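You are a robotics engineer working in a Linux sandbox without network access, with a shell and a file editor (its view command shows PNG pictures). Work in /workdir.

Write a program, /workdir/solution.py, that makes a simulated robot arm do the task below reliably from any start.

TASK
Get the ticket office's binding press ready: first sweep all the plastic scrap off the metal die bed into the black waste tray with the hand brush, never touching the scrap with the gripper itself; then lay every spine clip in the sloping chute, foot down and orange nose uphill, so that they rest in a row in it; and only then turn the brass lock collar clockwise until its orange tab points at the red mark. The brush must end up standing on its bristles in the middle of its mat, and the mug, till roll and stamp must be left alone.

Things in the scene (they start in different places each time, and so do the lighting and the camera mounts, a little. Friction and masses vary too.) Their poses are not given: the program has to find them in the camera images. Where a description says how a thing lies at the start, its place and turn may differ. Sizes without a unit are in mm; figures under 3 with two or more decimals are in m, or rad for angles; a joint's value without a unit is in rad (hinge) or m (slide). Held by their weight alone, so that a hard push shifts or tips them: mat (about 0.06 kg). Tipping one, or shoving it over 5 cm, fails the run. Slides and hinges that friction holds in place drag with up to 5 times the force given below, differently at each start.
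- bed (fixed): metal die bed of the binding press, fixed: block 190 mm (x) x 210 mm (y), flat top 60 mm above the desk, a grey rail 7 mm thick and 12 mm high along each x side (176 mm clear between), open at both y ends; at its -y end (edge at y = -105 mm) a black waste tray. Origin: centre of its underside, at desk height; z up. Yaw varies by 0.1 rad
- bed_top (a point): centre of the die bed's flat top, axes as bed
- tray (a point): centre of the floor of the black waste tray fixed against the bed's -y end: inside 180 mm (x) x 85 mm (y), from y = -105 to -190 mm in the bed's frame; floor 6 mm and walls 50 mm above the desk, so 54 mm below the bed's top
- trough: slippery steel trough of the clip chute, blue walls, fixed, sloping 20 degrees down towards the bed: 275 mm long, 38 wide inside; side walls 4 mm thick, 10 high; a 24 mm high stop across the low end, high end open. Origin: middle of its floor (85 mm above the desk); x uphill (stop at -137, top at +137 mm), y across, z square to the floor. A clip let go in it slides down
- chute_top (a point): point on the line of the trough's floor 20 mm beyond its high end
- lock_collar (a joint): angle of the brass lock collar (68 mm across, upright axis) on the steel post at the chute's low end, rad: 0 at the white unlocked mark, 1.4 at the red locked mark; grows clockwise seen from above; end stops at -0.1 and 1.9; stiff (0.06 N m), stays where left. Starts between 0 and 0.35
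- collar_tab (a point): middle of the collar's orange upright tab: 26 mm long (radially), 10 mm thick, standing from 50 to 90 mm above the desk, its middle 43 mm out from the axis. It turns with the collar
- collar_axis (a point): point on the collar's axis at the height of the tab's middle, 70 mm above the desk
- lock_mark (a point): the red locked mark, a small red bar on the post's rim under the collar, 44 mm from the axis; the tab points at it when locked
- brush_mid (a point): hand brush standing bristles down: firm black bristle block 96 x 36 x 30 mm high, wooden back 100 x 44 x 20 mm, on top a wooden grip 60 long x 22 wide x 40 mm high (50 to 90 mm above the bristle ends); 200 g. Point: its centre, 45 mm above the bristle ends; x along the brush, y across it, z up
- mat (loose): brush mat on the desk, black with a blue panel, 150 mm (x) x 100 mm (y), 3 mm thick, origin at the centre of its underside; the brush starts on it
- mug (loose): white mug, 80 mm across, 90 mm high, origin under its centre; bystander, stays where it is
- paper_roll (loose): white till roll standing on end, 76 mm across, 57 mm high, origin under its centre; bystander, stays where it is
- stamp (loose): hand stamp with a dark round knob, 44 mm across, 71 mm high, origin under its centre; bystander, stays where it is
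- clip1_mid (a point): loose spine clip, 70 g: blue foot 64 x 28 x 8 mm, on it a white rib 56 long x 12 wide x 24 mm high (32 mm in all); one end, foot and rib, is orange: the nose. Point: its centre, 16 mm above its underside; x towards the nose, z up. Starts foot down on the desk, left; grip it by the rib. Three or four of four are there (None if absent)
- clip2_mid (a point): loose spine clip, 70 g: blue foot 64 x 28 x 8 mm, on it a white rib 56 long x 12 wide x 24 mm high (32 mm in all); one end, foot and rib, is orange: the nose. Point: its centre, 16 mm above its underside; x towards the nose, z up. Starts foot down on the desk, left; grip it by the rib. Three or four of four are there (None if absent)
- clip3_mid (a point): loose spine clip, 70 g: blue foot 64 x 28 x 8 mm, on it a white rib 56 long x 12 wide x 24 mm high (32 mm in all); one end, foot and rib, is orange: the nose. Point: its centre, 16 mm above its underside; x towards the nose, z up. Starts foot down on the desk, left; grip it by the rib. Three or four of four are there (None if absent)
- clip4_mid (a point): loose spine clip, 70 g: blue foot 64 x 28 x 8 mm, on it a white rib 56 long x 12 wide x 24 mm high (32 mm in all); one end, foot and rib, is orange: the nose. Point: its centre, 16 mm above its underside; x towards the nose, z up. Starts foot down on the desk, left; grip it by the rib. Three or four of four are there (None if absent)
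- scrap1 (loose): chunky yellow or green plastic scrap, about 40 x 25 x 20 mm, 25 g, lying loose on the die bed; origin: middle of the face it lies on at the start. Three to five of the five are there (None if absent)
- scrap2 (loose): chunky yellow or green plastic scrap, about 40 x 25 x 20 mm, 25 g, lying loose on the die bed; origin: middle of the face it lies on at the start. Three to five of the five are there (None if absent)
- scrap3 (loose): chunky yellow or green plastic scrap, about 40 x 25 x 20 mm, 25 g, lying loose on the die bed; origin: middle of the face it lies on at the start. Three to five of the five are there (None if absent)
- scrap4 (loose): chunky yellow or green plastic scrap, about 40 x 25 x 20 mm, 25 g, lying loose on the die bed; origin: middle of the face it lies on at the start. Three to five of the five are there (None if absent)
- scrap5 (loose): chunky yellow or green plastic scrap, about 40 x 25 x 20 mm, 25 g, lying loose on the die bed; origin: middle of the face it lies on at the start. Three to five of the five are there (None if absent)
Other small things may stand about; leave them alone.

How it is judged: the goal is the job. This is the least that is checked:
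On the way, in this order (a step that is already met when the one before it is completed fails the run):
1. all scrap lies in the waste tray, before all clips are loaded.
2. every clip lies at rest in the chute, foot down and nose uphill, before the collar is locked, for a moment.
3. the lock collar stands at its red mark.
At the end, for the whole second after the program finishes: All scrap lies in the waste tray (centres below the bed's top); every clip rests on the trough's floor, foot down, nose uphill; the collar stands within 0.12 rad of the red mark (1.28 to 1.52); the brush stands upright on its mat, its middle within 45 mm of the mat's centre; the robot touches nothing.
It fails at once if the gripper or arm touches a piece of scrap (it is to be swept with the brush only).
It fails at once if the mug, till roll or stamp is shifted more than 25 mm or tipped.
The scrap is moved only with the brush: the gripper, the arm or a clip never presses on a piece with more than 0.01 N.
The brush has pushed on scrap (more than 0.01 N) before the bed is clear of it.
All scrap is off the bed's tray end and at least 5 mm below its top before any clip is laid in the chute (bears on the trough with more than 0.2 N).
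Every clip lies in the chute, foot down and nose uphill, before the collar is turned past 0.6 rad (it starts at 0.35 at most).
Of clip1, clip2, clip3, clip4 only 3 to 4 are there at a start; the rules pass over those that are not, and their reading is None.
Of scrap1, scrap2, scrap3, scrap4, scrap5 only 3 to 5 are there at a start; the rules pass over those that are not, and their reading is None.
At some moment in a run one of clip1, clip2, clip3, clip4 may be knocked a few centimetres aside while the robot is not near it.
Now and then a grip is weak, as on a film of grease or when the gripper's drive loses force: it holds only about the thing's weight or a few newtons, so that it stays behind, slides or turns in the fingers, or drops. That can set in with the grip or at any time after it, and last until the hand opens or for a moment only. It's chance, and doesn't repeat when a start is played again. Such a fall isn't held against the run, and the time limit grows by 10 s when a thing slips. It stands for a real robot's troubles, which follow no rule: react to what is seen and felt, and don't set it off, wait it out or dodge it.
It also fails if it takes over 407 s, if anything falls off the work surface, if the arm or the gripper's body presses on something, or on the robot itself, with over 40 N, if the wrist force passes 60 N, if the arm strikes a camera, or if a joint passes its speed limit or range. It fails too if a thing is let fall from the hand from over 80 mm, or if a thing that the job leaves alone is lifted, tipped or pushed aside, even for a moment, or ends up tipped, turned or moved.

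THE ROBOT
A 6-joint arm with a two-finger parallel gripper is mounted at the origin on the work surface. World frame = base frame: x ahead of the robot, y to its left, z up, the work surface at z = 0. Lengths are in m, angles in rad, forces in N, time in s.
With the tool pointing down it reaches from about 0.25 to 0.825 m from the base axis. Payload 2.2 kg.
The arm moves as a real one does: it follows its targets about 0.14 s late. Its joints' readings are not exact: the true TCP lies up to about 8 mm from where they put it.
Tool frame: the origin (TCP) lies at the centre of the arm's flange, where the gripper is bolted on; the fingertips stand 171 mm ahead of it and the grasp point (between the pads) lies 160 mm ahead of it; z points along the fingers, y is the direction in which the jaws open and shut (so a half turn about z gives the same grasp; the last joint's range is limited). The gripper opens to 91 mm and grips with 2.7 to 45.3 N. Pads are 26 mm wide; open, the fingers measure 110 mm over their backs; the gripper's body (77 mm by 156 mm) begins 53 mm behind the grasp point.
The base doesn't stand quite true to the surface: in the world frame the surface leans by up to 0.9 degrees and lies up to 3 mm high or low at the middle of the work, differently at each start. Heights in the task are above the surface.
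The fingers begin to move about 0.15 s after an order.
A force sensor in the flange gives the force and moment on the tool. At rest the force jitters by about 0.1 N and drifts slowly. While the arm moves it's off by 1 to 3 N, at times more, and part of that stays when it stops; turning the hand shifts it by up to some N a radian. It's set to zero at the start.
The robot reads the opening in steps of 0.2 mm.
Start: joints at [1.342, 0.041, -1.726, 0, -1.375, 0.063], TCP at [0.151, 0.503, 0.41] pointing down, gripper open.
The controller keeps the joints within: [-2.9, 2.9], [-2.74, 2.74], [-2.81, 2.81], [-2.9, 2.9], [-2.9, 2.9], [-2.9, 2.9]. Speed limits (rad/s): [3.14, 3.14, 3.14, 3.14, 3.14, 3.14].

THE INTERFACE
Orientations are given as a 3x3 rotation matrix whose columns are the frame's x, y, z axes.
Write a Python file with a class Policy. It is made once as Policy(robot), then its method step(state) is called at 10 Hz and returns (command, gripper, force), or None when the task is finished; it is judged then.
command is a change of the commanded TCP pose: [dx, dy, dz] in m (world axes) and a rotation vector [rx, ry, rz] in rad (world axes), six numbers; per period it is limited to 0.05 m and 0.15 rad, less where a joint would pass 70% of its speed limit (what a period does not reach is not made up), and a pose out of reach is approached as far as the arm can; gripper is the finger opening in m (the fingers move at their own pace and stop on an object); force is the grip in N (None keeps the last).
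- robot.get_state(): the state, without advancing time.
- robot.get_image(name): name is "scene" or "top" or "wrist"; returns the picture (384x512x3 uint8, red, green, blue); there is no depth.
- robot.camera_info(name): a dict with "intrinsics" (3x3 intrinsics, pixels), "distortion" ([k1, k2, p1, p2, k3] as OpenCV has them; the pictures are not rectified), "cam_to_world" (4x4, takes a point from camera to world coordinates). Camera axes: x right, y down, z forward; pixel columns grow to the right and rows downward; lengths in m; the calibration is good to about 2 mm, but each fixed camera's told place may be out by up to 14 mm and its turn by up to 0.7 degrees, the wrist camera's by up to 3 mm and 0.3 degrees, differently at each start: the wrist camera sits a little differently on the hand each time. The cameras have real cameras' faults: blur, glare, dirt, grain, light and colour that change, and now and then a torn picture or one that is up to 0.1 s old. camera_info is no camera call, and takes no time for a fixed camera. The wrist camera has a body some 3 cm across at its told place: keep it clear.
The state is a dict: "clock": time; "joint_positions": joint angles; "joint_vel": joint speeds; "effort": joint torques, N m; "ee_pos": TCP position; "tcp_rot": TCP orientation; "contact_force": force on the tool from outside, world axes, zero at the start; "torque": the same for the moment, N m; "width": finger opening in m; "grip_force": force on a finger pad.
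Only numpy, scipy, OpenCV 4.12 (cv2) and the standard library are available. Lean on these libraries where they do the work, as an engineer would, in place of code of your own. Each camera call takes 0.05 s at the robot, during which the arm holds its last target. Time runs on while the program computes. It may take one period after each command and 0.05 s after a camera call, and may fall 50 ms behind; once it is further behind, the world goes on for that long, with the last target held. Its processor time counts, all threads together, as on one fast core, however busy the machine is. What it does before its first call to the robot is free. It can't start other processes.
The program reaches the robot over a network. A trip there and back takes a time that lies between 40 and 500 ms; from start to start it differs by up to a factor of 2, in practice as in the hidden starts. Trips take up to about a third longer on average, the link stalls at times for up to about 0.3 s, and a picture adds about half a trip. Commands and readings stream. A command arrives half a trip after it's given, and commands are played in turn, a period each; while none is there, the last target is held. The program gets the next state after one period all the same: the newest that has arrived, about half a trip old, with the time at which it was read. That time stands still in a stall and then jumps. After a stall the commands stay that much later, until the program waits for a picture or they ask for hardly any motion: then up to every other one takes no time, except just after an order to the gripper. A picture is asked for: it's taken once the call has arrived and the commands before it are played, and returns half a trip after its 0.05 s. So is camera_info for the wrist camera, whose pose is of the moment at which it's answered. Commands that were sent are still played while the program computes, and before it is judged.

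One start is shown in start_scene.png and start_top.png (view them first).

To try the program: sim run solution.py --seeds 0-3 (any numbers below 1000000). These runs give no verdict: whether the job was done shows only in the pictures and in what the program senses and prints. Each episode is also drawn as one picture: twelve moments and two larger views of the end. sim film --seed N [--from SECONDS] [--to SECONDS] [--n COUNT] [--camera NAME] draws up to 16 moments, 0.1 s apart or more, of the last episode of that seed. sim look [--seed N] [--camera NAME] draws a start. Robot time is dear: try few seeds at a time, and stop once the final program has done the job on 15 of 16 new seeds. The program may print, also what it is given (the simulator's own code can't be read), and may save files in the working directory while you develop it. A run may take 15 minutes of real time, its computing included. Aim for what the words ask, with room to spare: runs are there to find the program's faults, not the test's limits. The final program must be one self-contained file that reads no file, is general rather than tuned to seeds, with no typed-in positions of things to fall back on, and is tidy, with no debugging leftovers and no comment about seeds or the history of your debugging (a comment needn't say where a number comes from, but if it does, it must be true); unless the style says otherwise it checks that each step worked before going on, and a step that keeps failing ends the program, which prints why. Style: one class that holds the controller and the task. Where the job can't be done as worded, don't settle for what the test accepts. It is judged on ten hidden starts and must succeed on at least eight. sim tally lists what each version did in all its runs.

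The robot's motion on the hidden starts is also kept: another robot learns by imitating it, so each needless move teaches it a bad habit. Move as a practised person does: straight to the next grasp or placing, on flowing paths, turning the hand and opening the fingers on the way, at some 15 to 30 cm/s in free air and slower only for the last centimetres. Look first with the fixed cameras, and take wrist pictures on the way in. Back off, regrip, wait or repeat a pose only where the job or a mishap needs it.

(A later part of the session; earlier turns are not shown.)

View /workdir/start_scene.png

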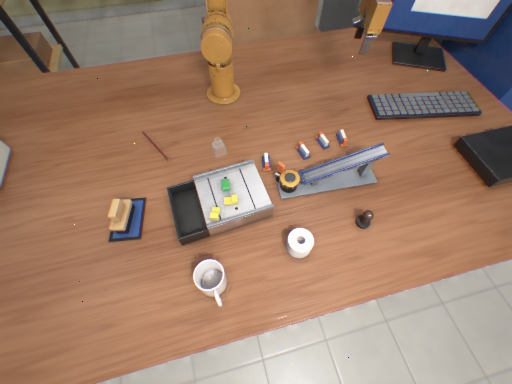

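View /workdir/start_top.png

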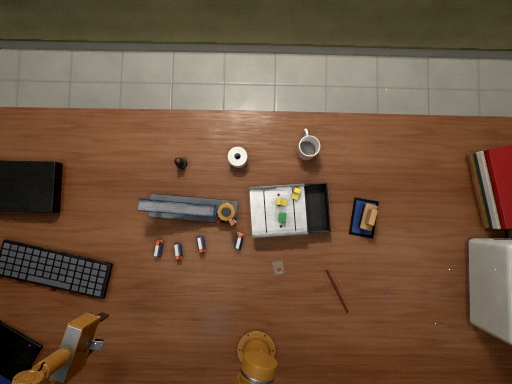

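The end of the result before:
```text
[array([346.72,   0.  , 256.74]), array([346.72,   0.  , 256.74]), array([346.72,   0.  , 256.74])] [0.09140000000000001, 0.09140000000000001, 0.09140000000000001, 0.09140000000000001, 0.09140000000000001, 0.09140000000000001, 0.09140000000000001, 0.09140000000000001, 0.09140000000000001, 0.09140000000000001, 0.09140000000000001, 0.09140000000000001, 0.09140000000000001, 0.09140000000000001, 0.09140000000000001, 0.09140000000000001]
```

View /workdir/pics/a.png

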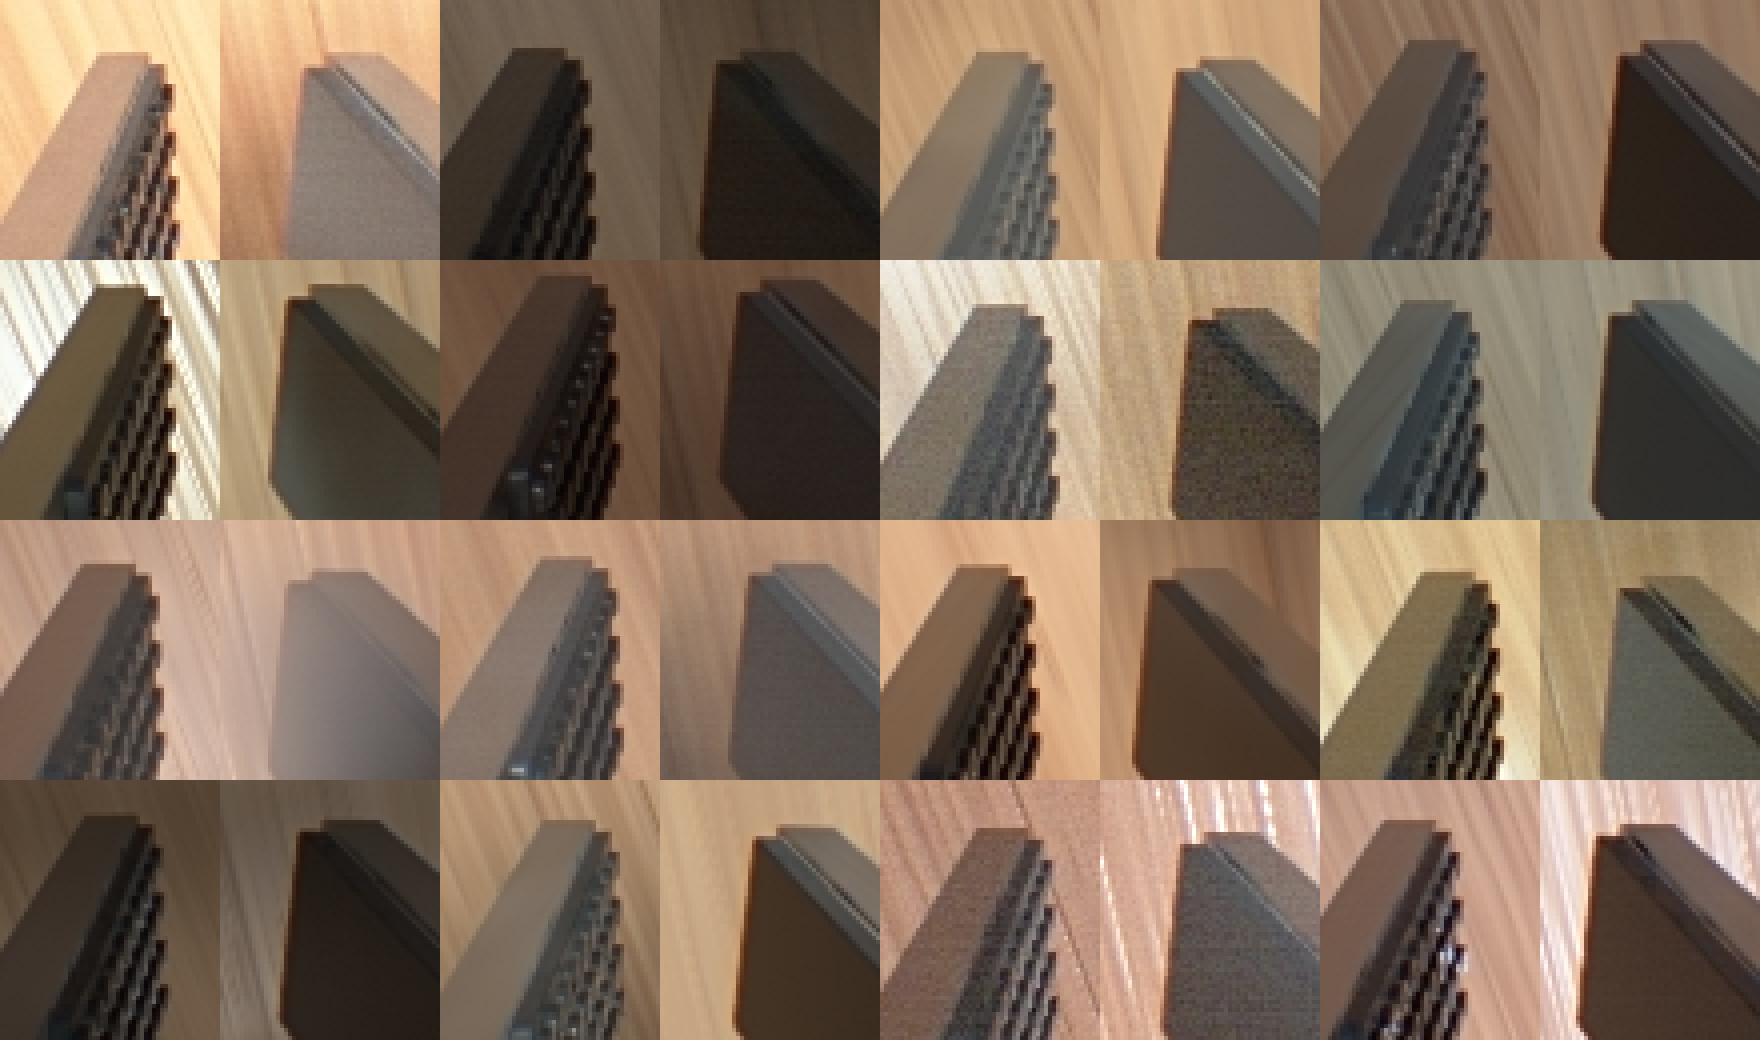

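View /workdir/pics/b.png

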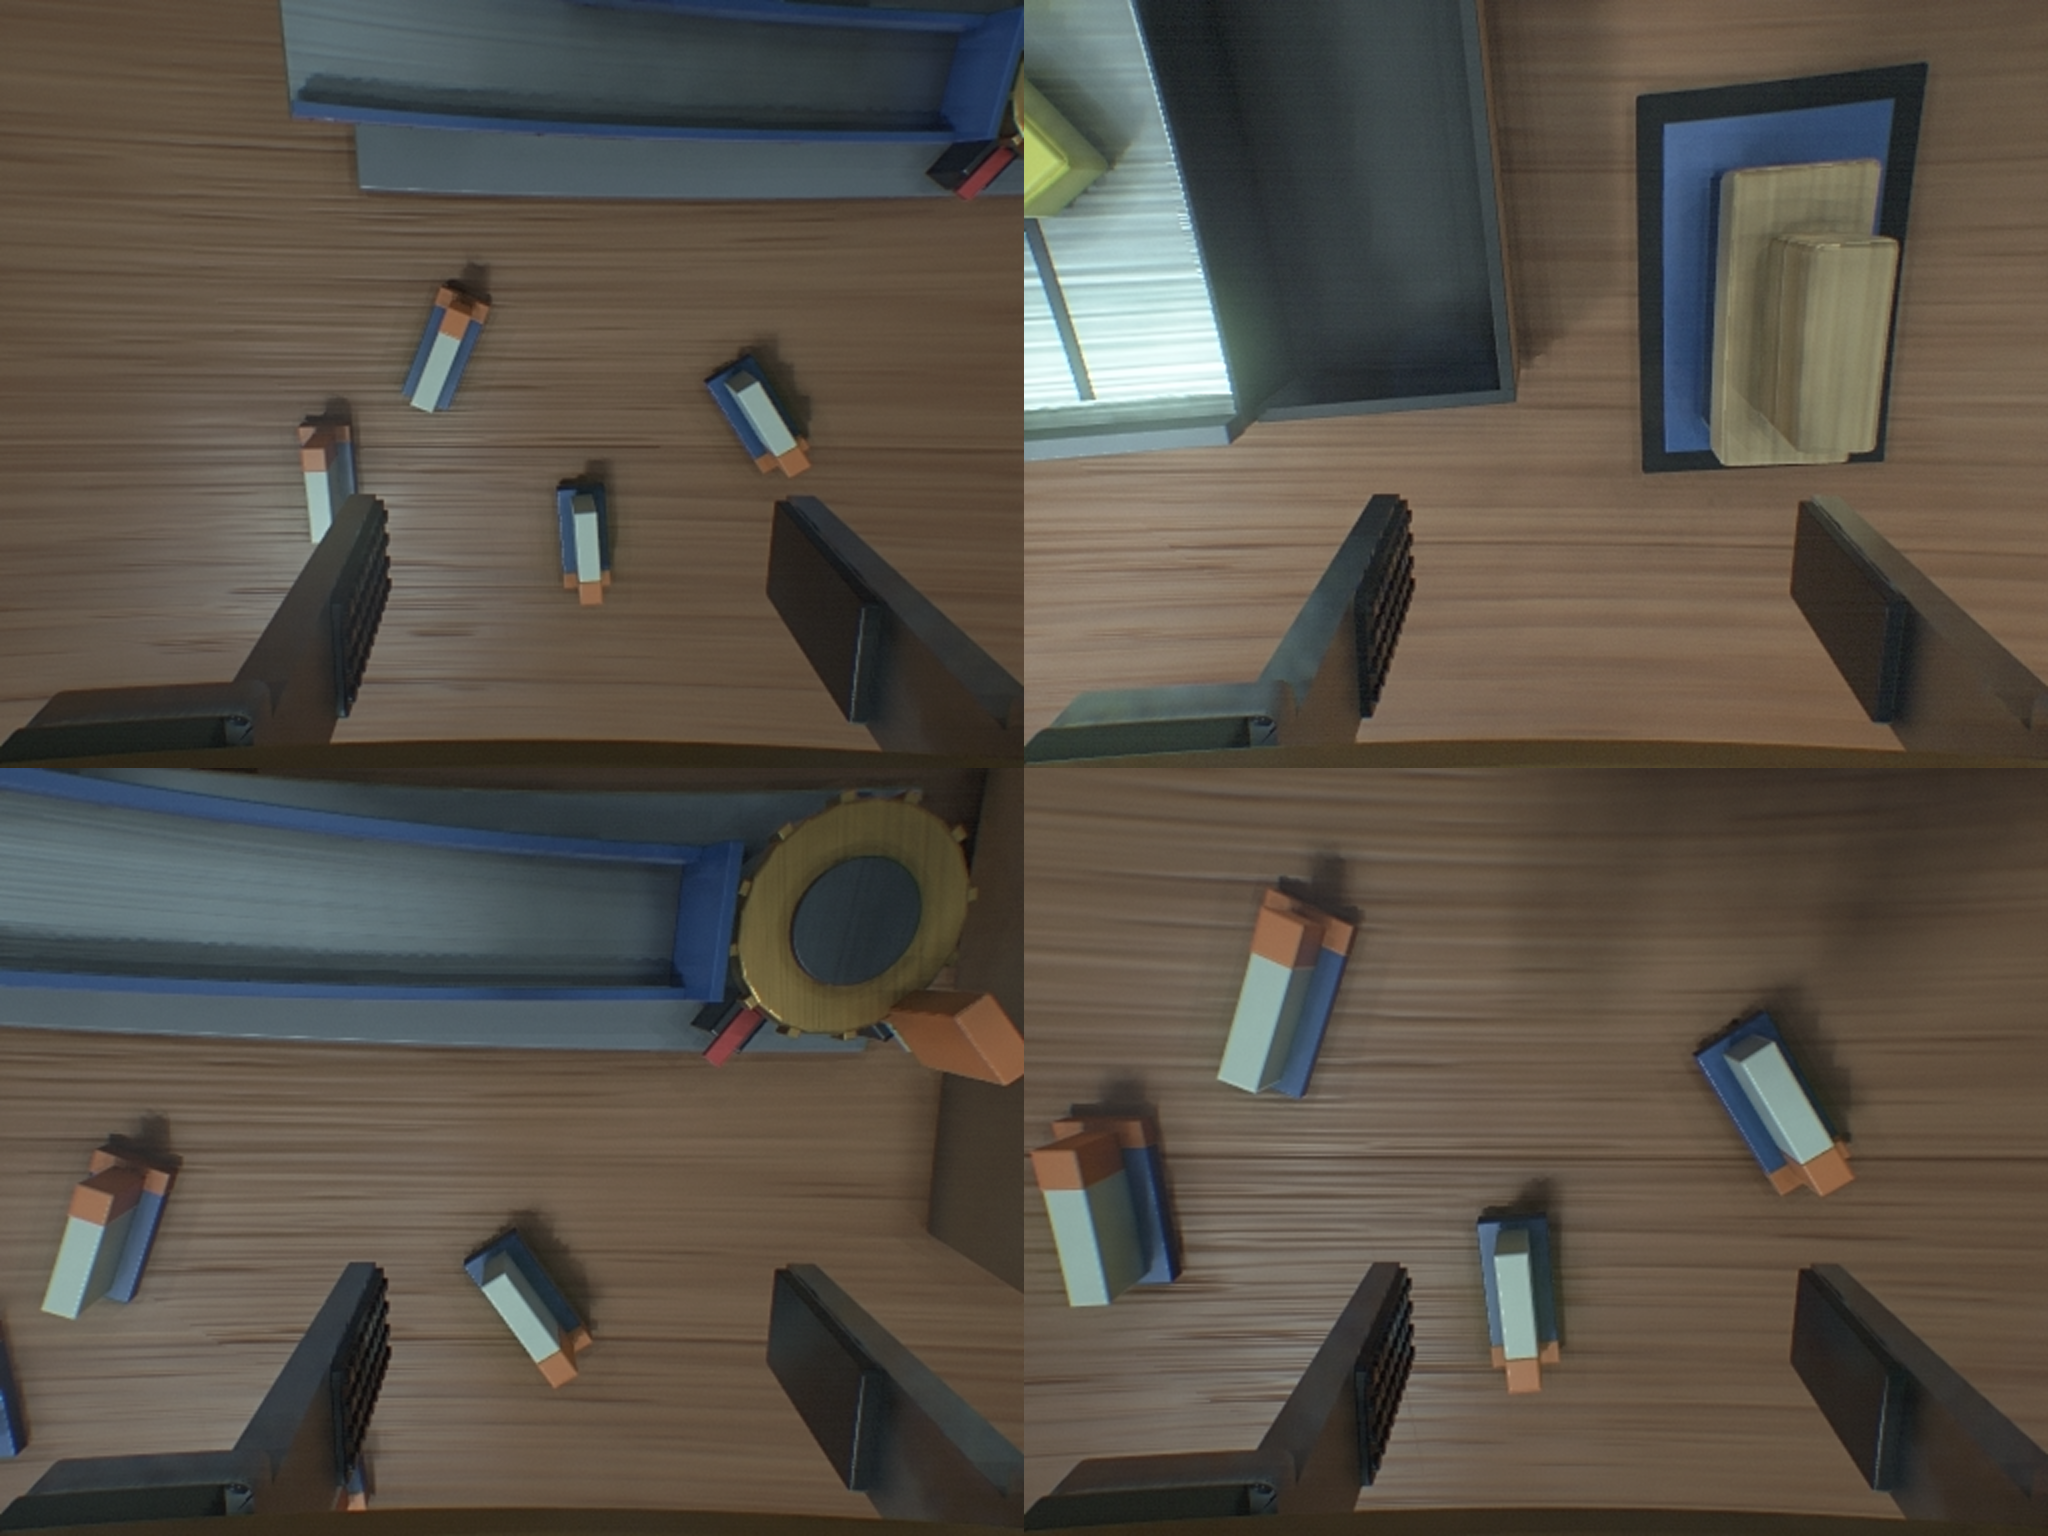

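```bash
cd /workdir; cat > vis.py <<'E'
import cv2
import numpy as np
from scipy.spatial.transform import Rotation

cv2.setNumThreads(1)
MM = 1e-3
SLOPE = np.radians(20)

# ---------------------------------------------------------------- geometry


def frame(xyz=(0, 0, 0), yaw=0.0, tilt=(0, 0)):
    """4x4 pose: a turn about z, then a lean given as a horizontal rotation vector."""
    T = np.eye(4)
    T[:3, :3] = (Rotation.from_rotvec([tilt[0], tilt[1], 0]) * Rotation.from_rotvec([0, 0, yaw])).as_matrix()
    T[:3, 3] = xyz
    return T


def apply(T, points):
    return np.asarray(points) @ T[:3, :3].T + T[:3, 3]


def heading(T):
    return np.arctan2(T[1, 0], T[0, 0])


def wrap(angle, period=2 * np.pi):
    return (angle + period / 2) % period - period / 2


def features(rgb):
    """Brightness, blueness and greenness, scaled to change little with exposure."""
    r, g, b = np.moveaxis(np.asarray(rgb, np.float32), -1, 0)
    level = (r + g + b) / 3 + 20
    return np.stack([0.6 * np.log(level), (b - r) / level, 1.5 * (g - (r + b) / 2) / level], -1)


DESK, BLUE, WHITE, ORANGE = (165, 118, 85), (65, 95, 165), (215, 215, 210), (215, 115, 60)
STEEL, GREY, BLACK, DARK = (190, 195, 195), (120, 130, 132), (28, 28, 28), (65, 68, 70)
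WOOD, BRASS, RED, FINGER = (205, 170, 120), (200, 165, 65), (190, 55, 60), (75, 65, 55)


class Prism:
    """Convex solid: a counter-clockwise outline raised from z0 to z1 (mm), placed by T."""

    def __init__(self, outline, z0, z1, colour, T=np.eye(4), outlined=True):
        outline = np.asarray(outline, float) * MM
        n = len(outline)
        low, high = (apply(T, np.c_[outline, np.full(n, z * MM)]) for z in (z0, z1))
        side = np.roll(outline, -1, 0) - outline
        side /= np.linalg.norm(side, axis=1, keepdims=True)
        self.normals = np.r_[np.c_[side[:, 1], -side[:, 0], np.zeros(n)], [[0, 0, -1], [0, 0, 1]]] @ T[:3, :3].T
        self.offsets = np.sum(self.normals * np.r_[low, low[:1], high[:1]], 1)
        self.corners = np.r_[low, high]
        self.colour = features(colour)
        self.edges = []
        if outlined:
            self.edges = [*zip(high, np.roll(high, -1, 0)), *zip(low, np.roll(low, -1, 0))]
            if n == 4:
                self.edges += zip(low, high)


def box(x, y, z, colour, **options):
    """Box between the bounds given in mm; a single number stands for plus and minus it."""
    (x0, x1), (y0, y1) = ((-v, v) if np.isscalar(v) else sorted(v) for v in (x, y))
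    return Prism([(x0, y0), (x1, y0), (x1, y1), (x0, y1)], *z, colour, **options)


def disc(x, y, radius, z, colour, **options):
    a = np.linspace(0, 2 * np.pi, 20, endpoint=False)
    return Prism(np.c_[x + radius * np.cos(a), y + radius * np.sin(a)], *z, colour, **options)


class Model:
    """Coloured solids in front of a plain ground, with points along their edges `pitch` mm apart."""

    def __init__(self, solids, pitch, margin=12, ground=DESK):
        self.solids, self.margin = solids, margin * MM
        self.colours = np.array([s.colour for s in solids] + [features(ground)])
        self.corners = np.concatenate([s.corners for s in solids])
        points, tangents = [], []
        for a, b in (edge for s in solids for edge in s.edges):
            length = np.linalg.norm(b - a)
            n = int(round(length / (pitch * MM)))
            points += [a + (b - a) * (i + 0.5) / n for i in range(n)]
            tangents += [(b - a) / length] * n
        self.points, self.tangents = np.array(points), np.array(tangents)

    def cast(self, eye, rays):
        """Nearest solid (-1 for none) along each ray, and how many ray lengths away it is."""
        hit, depth = np.full(len(rays), -1), np.full(len(rays), np.inf)
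        for i, s in enumerate(self.solids):
            slope = s.normals @ rays.T + 1e-12
            t = (s.offsets - s.normals @ eye)[:, None] / slope
            enter = np.where(slope < 0, t, 0).max(0)
            nearer = (enter < np.where(slope > 0, t, np.inf).min(0)) & (enter < depth)
            hit[nearer], depth[nearer] = i, enter[nearer]
        return hit, depth


class View:
    """An undistorted picture with its camera pose; finds models in it."""

    def __init__(self, image, info, pose, hidden=None):
        self.K, self.pose = np.asarray(info["intrinsics"], float), pose
        self.eye, self.to_camera = pose[:3, 3], np.linalg.inv(pose)
        size = image.shape[1::-1]
        maps = cv2.initUndistortRectifyMap(self.K, np.asarray(info["distortion"], float), None, self.K, size, cv2.CV_32FC1)
        self.rgb = cv2.remap(image, *maps, cv2.INTER_LINEAR, borderMode=cv2.BORDER_REPLICATE)
        self.features = features(cv2.GaussianBlur(self.rgb.astype(np.float32), (0, 0), 0.7))
        self.valid = cv2.remap(np.ones(image.shape[:2], np.uint8), *maps, cv2.INTER_NEAREST)

    def hide(self, model, T, border=7):
        """Leave out the part of the picture that a model covers."""
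        mask = np.zeros_like(self.valid)
        for s in model.solids:
            cv2.fillConvexPoly(mask, cv2.convexHull(self.project(apply(T, s.corners)).round().astype(np.int32)), 1)
        self.valid[cv2.dilate(mask, np.ones((border, border), np.uint8)) > 0] = 0

    def project(self, points):
        p = apply(self.to_camera, points) @ self.K.T
        return p[..., :2] / np.maximum(p[..., 2:], 1e-3)

    def rays(self, pixels):
        return np.c_[pixels, np.ones(len(pixels))] @ (self.pose[:3, :3] @ np.linalg.inv(self.K)).T

    def at_height(self, pixels, z):
        rays = self.rays(pixels)
        return self.eye + rays * ((z - self.eye[2]) / rays[:, 2:])

    def sample(self, pixels, features=None):
        """Features at a 2-D array of pixels, and which of them are usable."""
        pixels = pixels.astype(np.float32)
        source = self.features if features is None else features
        return (cv2.remap(source, pixels, None, cv2.INTER_LINEAR, borderMode=cv2.BORDER_REPLICATE),
                cv2.remap(self.valid, pixels, None, cv2.INTER_NEAREST) > 0)

    def cast(self, model, T, pixels):
        inverse = np.linalg.inv(T)
        return model.cast(apply(inverse, self.eye), self.rays(pixels) @ T[:3, :3])

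    def template(self, model, T, count):
        """About `count` points on and around a model as this camera would see them, with their colours."""
        outline = self.project(apply(T, model.corners))
        distance = np.linalg.norm(T[:3, 3] - self.eye)
        margin = model.margin * self.K[0, 0] / distance
        centre, size, angle = cv2.minAreaRect(outline.astype(np.float32))
        i = np.arange(count)
        spread = (np.c_[(i + 0.5) / count, i * 0.618034 % 1] - 0.5) * (np.array(size) + 2 * margin)
        pixels = centre + spread @ frame(yaw=np.radians(angle))[:2, :2].T
        hit, depth = self.cast(model, T, pixels)
        rays = self.rays(pixels)
        ground = (T[2, 3] + 0 * model.corners[:, 2].min() - self.eye[2]) / rays[:, 2]
        return self.eye + rays * np.where(hit < 0, ground, depth)[:, None], model.colours[hit]

    def match(self, model, T, shifts, count=300, blur=None):
        """Colour correlation of the picture with the model at T, moved by each of `shifts`."""
        points, expected = self.template(model, T, count)
        A = (self.K @ self.to_camera[:3, :3]).astype(np.float32)
        p = (A @ (points - self.eye).T.astype(np.float32))[:, None] + (A @ np.asarray(shifts, np.float32).T)[:, :, None]
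        seen, ok = self.sample(np.dstack([p[0] / p[2], p[1] / p[2]]), blur)
        w = ok.astype(np.float32)
        n = w.sum(1)[:, None] + 1e-6
        seen *= w[..., None]
        mean_seen, mean_expected = np.ones(count, np.float32) @ seen / n, w @ expected / n
        flat = seen.reshape(len(w), -1)
        cross = flat @ expected.ravel() / n[:, 0] - np.sum(mean_seen * mean_expected, 1)
        var_seen = np.einsum("ij,ij->i", flat, flat) / n[:, 0] - np.sum(mean_seen ** 2, 1)
        var_expected = w @ np.sum(expected ** 2, 1) / n[:, 0] - np.sum(mean_expected ** 2, 1)
        score = cross / np.sqrt(np.maximum(var_seen + 0.003, 1e-6) * np.maximum(var_expected, 1e-3))
        return score * np.minimum(1, n[:, 0] / (0.5 * count))

    def search(self, model, T, reach, step, turns=(0,), count=300):
        """Best-matching pose within `reach` (x, y) of T, trying the given turns about the vertical."""
        x, y = (np.arange(-int(r / step), int(r / step) + 1) * step for r in np.broadcast_to(reach, 2))
        shifts = np.stack(np.meshgrid(x, y, [0.0]), -1).reshape(-1, 3)
        blur = cv2.GaussianBlur(self.features, (0, 0), 0.35 * step * self.K[0, 0] / np.linalg.norm(T[:3, 3] - self.eye))
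        best = (-1.0, T)
        for turn in turns:
            turned = T.copy()
            turned[:3, :3] = frame(yaw=turn)[:3, :3] @ T[:3, :3]
            score = self.match(model, turned, shifts, count, blur)
            if score.max() > best[0]:
                best = (score.max(), frame(shifts[score.argmax()]) @ turned)
        return best

    def outline(self, model, T):
        """The model's visible edge points between two colours: points, image normals, colour steps."""
        points = apply(T, model.points)
        pixels = self.project(points)
        along = self.project(points + 1e-3 * model.tangents @ T[:3, :3].T) - pixels
        length = np.linalg.norm(along, axis=1, keepdims=True)
        normals = along[:, ::-1] * (1, -1) / (length + 1e-9)
        eye = apply(np.linalg.inv(T), self.eye)
        keep = (model.cast(eye, model.points - eye)[1] > 0.998) & self.sample(pixels[None])[1][0]
        keep &= length[:, 0] > 0.3 * np.median(length)
        pixels, normals = pixels[keep], normals[keep]
        sides = self.cast(model, T, np.r_[pixels + 0.8 * normals, pixels - 0.8 * normals])[0].reshape(2, -1)
        step = model.colours[sides[0]] - model.colours[sides[1]]
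        size = np.linalg.norm(step, axis=1)
        real = size > 0.1
        return model.points[keep][real], normals[real], step[real] / size[real, None]

    def fit(self, model, T, sigma, reaches=(6, 4, 3, 2, 2), prior=None):
        """Pull the model's edges onto the picture's.

        `sigma` says how far the pose may stray from `prior` (shift and turn, world axes).
        Returns the share of edge points that found their edge, and the pose.
        """
        prior, T, sigma = T if prior is None else prior, T.copy(), np.asarray(sigma, float)
        share = 0.0
        for stage, reach in enumerate(reaches):
            if stage in (0, 2):
                local, normals, steps = self.outline(model, T)
                if len(local) < 10:
                    return 0.0, T
            points = apply(T, local)
            pixels = self.project(points)
            offsets = np.arange(-reach - 1, reach + 1.01, 0.5)
            seen, ok = self.sample(pixels[:, None] + offsets[:, None] * normals[:, None])
            profile = np.einsum("ijk,ik->ij", seen, steps)
            rise = (profile[:, 2:] - profile[:, :-2]) * ok[:, 1:-1]
            offsets = offsets[1:-1]
            inner = rise[:, 1:-1]
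            peaks = (inner >= rise[:, :-2]) & (inner > rise[:, 2:])
            k = np.argmax(peaks * inner * np.exp(-0.5 * (offsets[1:-1] / reach) ** 2), 1) + 1
            rows = np.arange(len(k))
            before, peak, after = (rise[rows, k + d] for d in (-1, 0, 1))
            error = offsets[k] + 0.25 * np.clip((before - after) / np.minimum(before - 2 * peak + after, -1e-6), -1, 1)
            strength = np.clip(peak / 0.08, 0, 1) * peaks[rows, k - 1]
            camera = apply(self.to_camera, points)
            pull = normals * np.diag(self.K)[:2] / camera[:, 2:]
            pull = np.c_[pull, -np.sum(pull * camera[:, :2], 1) / camera[:, 2]] @ self.to_camera[:3, :3]
            J = np.c_[pull, np.cross(points - T[:3, 3], pull)] * sigma
            strayed = np.r_[T[:3, 3] - prior[:3, 3], Rotation.from_matrix(T[:3, :3] @ prior[:3, :3].T).as_rotvec()]
            change = np.zeros(6)
            for _ in range(4):
                w = 0.3 * strength / (1 + ((error - J @ change) / (0.3 * reach)) ** 2)
                change = np.linalg.solve(J.T * w @ J + np.eye(6), J.T @ (w * error) - strayed / sigma)
            share = np.mean((np.abs(error - J @ change) < 1.0) & (strength > 0.25))
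            change *= sigma
            T[:3, 3] += change[:3]
            T[:3, :3] = Rotation.from_rotvec(change[3:]).as_matrix() @ T[:3, :3]
        return share, T
E
cat > models.py <<'E'
from vis import *
TROUGH = frame((0, 0, 0.085), tilt=(0, -SLOPE))
def trough(): return [box(137.5,19,(-4,0),STEEL,T=TROUGH)]+[box(137.5,(19*s,23*s),(-4,10),BLUE,T=TROUGH) for s in (-1,1)]+[box((-143.5,-137.5),23,(-4,24),BLUE,T=TROUGH)]
def bed(): return [box(88,105,(0,60),STEEL)]+[box((88*s,95*s),105,(0,72),GREY) for s in (-1,1)]+[box(94,(-194,-105),(0,6),BLACK,outlined=False),box(94,(-194,-190),(0,50),BLACK)]+[box((90*s,94*s),(-190,-105),(0,50),BLACK) for s in (-1,1)]
def mat(): return [box(75,50,(0,3),BLACK),box(65,40,(3,3.2),BLUE)]
def brush(**k): return [box(48,18,(0,30),BLACK,**k),box(50,22,(30,50),WOOD,**k),box(30,11,(50,90),WOOD,**k)]
def clip(**k): return [box((-32,20),14,(0,8),BLUE,**k),box((20,32),14,(0,8),ORANGE,**k),box((-28,16),6,(8,32),WHITE,**k),box((16,28),6,(8,32),ORANGE,**k)]
def overlay(v,ms,s=3):
    im=cv2.resize(v.rgb,None,fx=s,fy=s,interpolation=cv2.INTER_CUBIC)
    for m,T in ms:
        l,n,st=v.outline(m,T)
        for p in v.project(apply(T,l)): cv2.circle(im,tuple(((p+.5)*s-.5).round().astype(int).tolist()),1,(255,0,255),-1)
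    return im
def ortho(v,T,z,xr,yr,res=.00025):
    X,Y=np.meshgrid(np.arange(*xr,res),np.arange(yr[1],yr[0],-res))
    return cv2.remap(v.rgb,v.project(apply(T,np.dstack([X,Y,X*0+z]))).astype(np.float32),None,cv2.INTER_CUBIC)
def grid(ims,n,name):
    ims=list(ims)+[ims[0]*0]*(-len(ims)%n)
    cv2.imwrite('pics/'+name+'.png',np.vstack([np.hstack(ims[i:i+n]) for i in range(0,len(ims),n)])[...,::-1])
def show(T): return '(%.1f %.1f %.1f | yaw %.3f | lean %.4f %.4f)'%(*T[:3,3]*1e3,heading(T),T[0,2],T[1,2])
E
cat > t1.py <<'E'
from models import *
import pickle,time
CH=Model(trough()+[disc(-175,0,34,(50,65),BRASS,outlined=False)],5); BED=Model(bed(),6); 
ims=[];o=[];ob=[]
for n in range(3):
    log,pics=pickle.load(open(f'data/tour_{n:02d}.pkl','rb'))
    V=[View(p['img'],p['info'],p['info']['cam_to_world']) for p in pics]
    for v in V[2:]: v.valid[245:,:]=0
    t=time.time()
    s,C=V[0].search(CH,frame((.55,.25,0),np.pi/2),.15,.008,(-.1,0,.1)); print(s,show(C),time.time()-t)
    s,B=V[0].search(BED,frame((.55,-.05,0)),.15,.008,(-.1,0,.1)); print(s,show(B))
    for i in (3,8,10,11):
        t=time.time()
        s,T=V[i].search(CH,C,.03,.003,np.arange(-.08,.09,.02));t1=time.time(); sh,T=V[i].fit(CH,T,[.02,.02,.008,.01,.01,.1]); print(' ch',i,round(s,2),round(sh,2),show(T),t1-t,time.time()-t1)
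        if i==3: C=T; ims.append(overlay(V[i],[(CH,T)],2))
    for i in (4,8): o.append(ortho(V[i],C,.065,(-.24,-.1),(-.05,.08)))
    for i in (4,5,7):
        s,T=V[i].search(BED,B,.03,.003,np.arange(-.08,.09,.02)); sh,T=V[i].fit(BED,T,[.02,.02,.008,.01,.01,.1]); print(' bed',i,round(s,2),round(sh,2),show(T))
        if i==4: B=T; ims.append(overlay(V[i],[(BED,T)],2))
grid(ims,2,'a'); grid(o,2,'b')
E
python3 t1.py
```

View /workdir/pics/a.png

View /workdir/pics/b.png

```text
0.5474409 (566.0 306.0 0.0 | yaw 1.571 | lean 0.0000 0.0000) 0.07562994956970215
0.82256037 (526.0 -74.0 0.0 | yaw -0.100 | lean 0.0000 0.0000)
 ch 3 0.6 0.79 (559.0 308.2 12.0 | yaw 1.614 | lean 0.0029 -0.0035) 0.07435870170593262 0.01296091079711914
 ch 8 0.51 0.57 (561.5 276.6 -0.1 | yaw 1.618 | lean 0.0058 -0.0039) 0.10147380828857422 0.008060216903686523
 ch 10 0.67 0.62 (561.9 290.6 7.3 | yaw 1.613 | lean 0.0038 -0.0064) 0.078094482421875 0.00829768180847168
 ch 11 0.64 0.53 (553.7 305.1 0.1 | yaw 1.601 | lean 0.0043 -0.0009) 0.05669212341308594 0.007925987243652344
 bed 4 0.78 0.61 (528.4 -77.2 3.2 | yaw -0.101 | lean -0.0052 -0.0023)
 bed 5 0.78 0.7 (523.7 -75.8 3.8 | yaw -0.104 | lean -0.0079 -0.0017)
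 bed 7 0.79 0.72 (525.0 -79.0 6.8 | yaw -0.104 | lean -0.0043 -0.0025)
0.54689944 (606.0 218.0 0.0 | yaw 1.571 | lean 0.0000 0.0000) 0.05118131637573242
0.83380866 (582.0 -130.0 0.0 | yaw 0.100 | lean 0.0000 0.0000)
 ch 3 0.52 0.8 (621.7 206.3 -4.2 | yaw 1.542 | lean -0.0030 0.0018) 0.06957530975341797 0.0073583126068115234
 ch 8 0.62 0.88 (622.4 211.3 7.9 | yaw 1.542 | lean 0.0005 -0.0006) 0.07260012626647949 0.008566856384277344
 ch 10 0.65 0.73 (624.2 203.1 -1.3 | yaw 1.542 | lean -0.0072 0.0026) 0.0581049919128418 0.006898164749145508
 ch 11 0.51 0.75 (618.0 182.9 -3.7 | yaw 1.536 | lean -0.0069 0.0021) 0.04791760444641113 0.005349874496459961
 bed 4 0.72 0.72 (596.8 -140.5 5.7 | yaw 0.085 | lean 0.0015 0.0010)
 bed 5 0.74 0.37 (599.5 -140.5 3.0 | yaw 0.056 | lean 0.0003 0.0005)
 bed 7 0.32 0.9 (601.9 -140.4 5.8 | yaw 0.087 | lean 0.0017 0.0002)
0.529076 (542.0 242.0 0.0 | yaw 1.471 | lean 0.0000 0.0000) 0.05946469306945801
0.7365858 (502.0 -130.0 0.0 | yaw -0.100 | lean 0.0000 0.0000)
 ch 3 0.64 0.83 (557.6 250.8 2.7 | yaw 1.494 | lean 0.0046 -0.0050) 0.056652069091796875 0.00986790657043457
 ch 8 0.66 0.7 (558.0 250.5 -4.4 | yaw 1.492 | lean 0.0067 -0.0061) 0.06471705436706543 0.007606029510498047
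 ch 10 0.73 0.67 (562.9 249.9 0.3 | yaw 1.507 | lean 0.0005 -0.0066) 0.06653857231140137 0.010782957077026367
 ch 11 0.63 0.69 (556.4 250.1 1.6 | yaw 1.486 | lean 0.0059 -0.0091) 0.0695798397064209 0.008306503295898438
 bed 4 0.73 0.7 (519.4 -129.6 2.4 | yaw -0.100 | lean -0.0035 -0.0018)
 bed 5 0.7 0.57 (519.4 -129.1 -2.4 | yaw -0.098 | lean -0.0084 -0.0104)
 bed 7 0.49 0.64 (516.9 -128.9 1.2 | yaw -0.102 | lean -0.0037 -0.0018)
```

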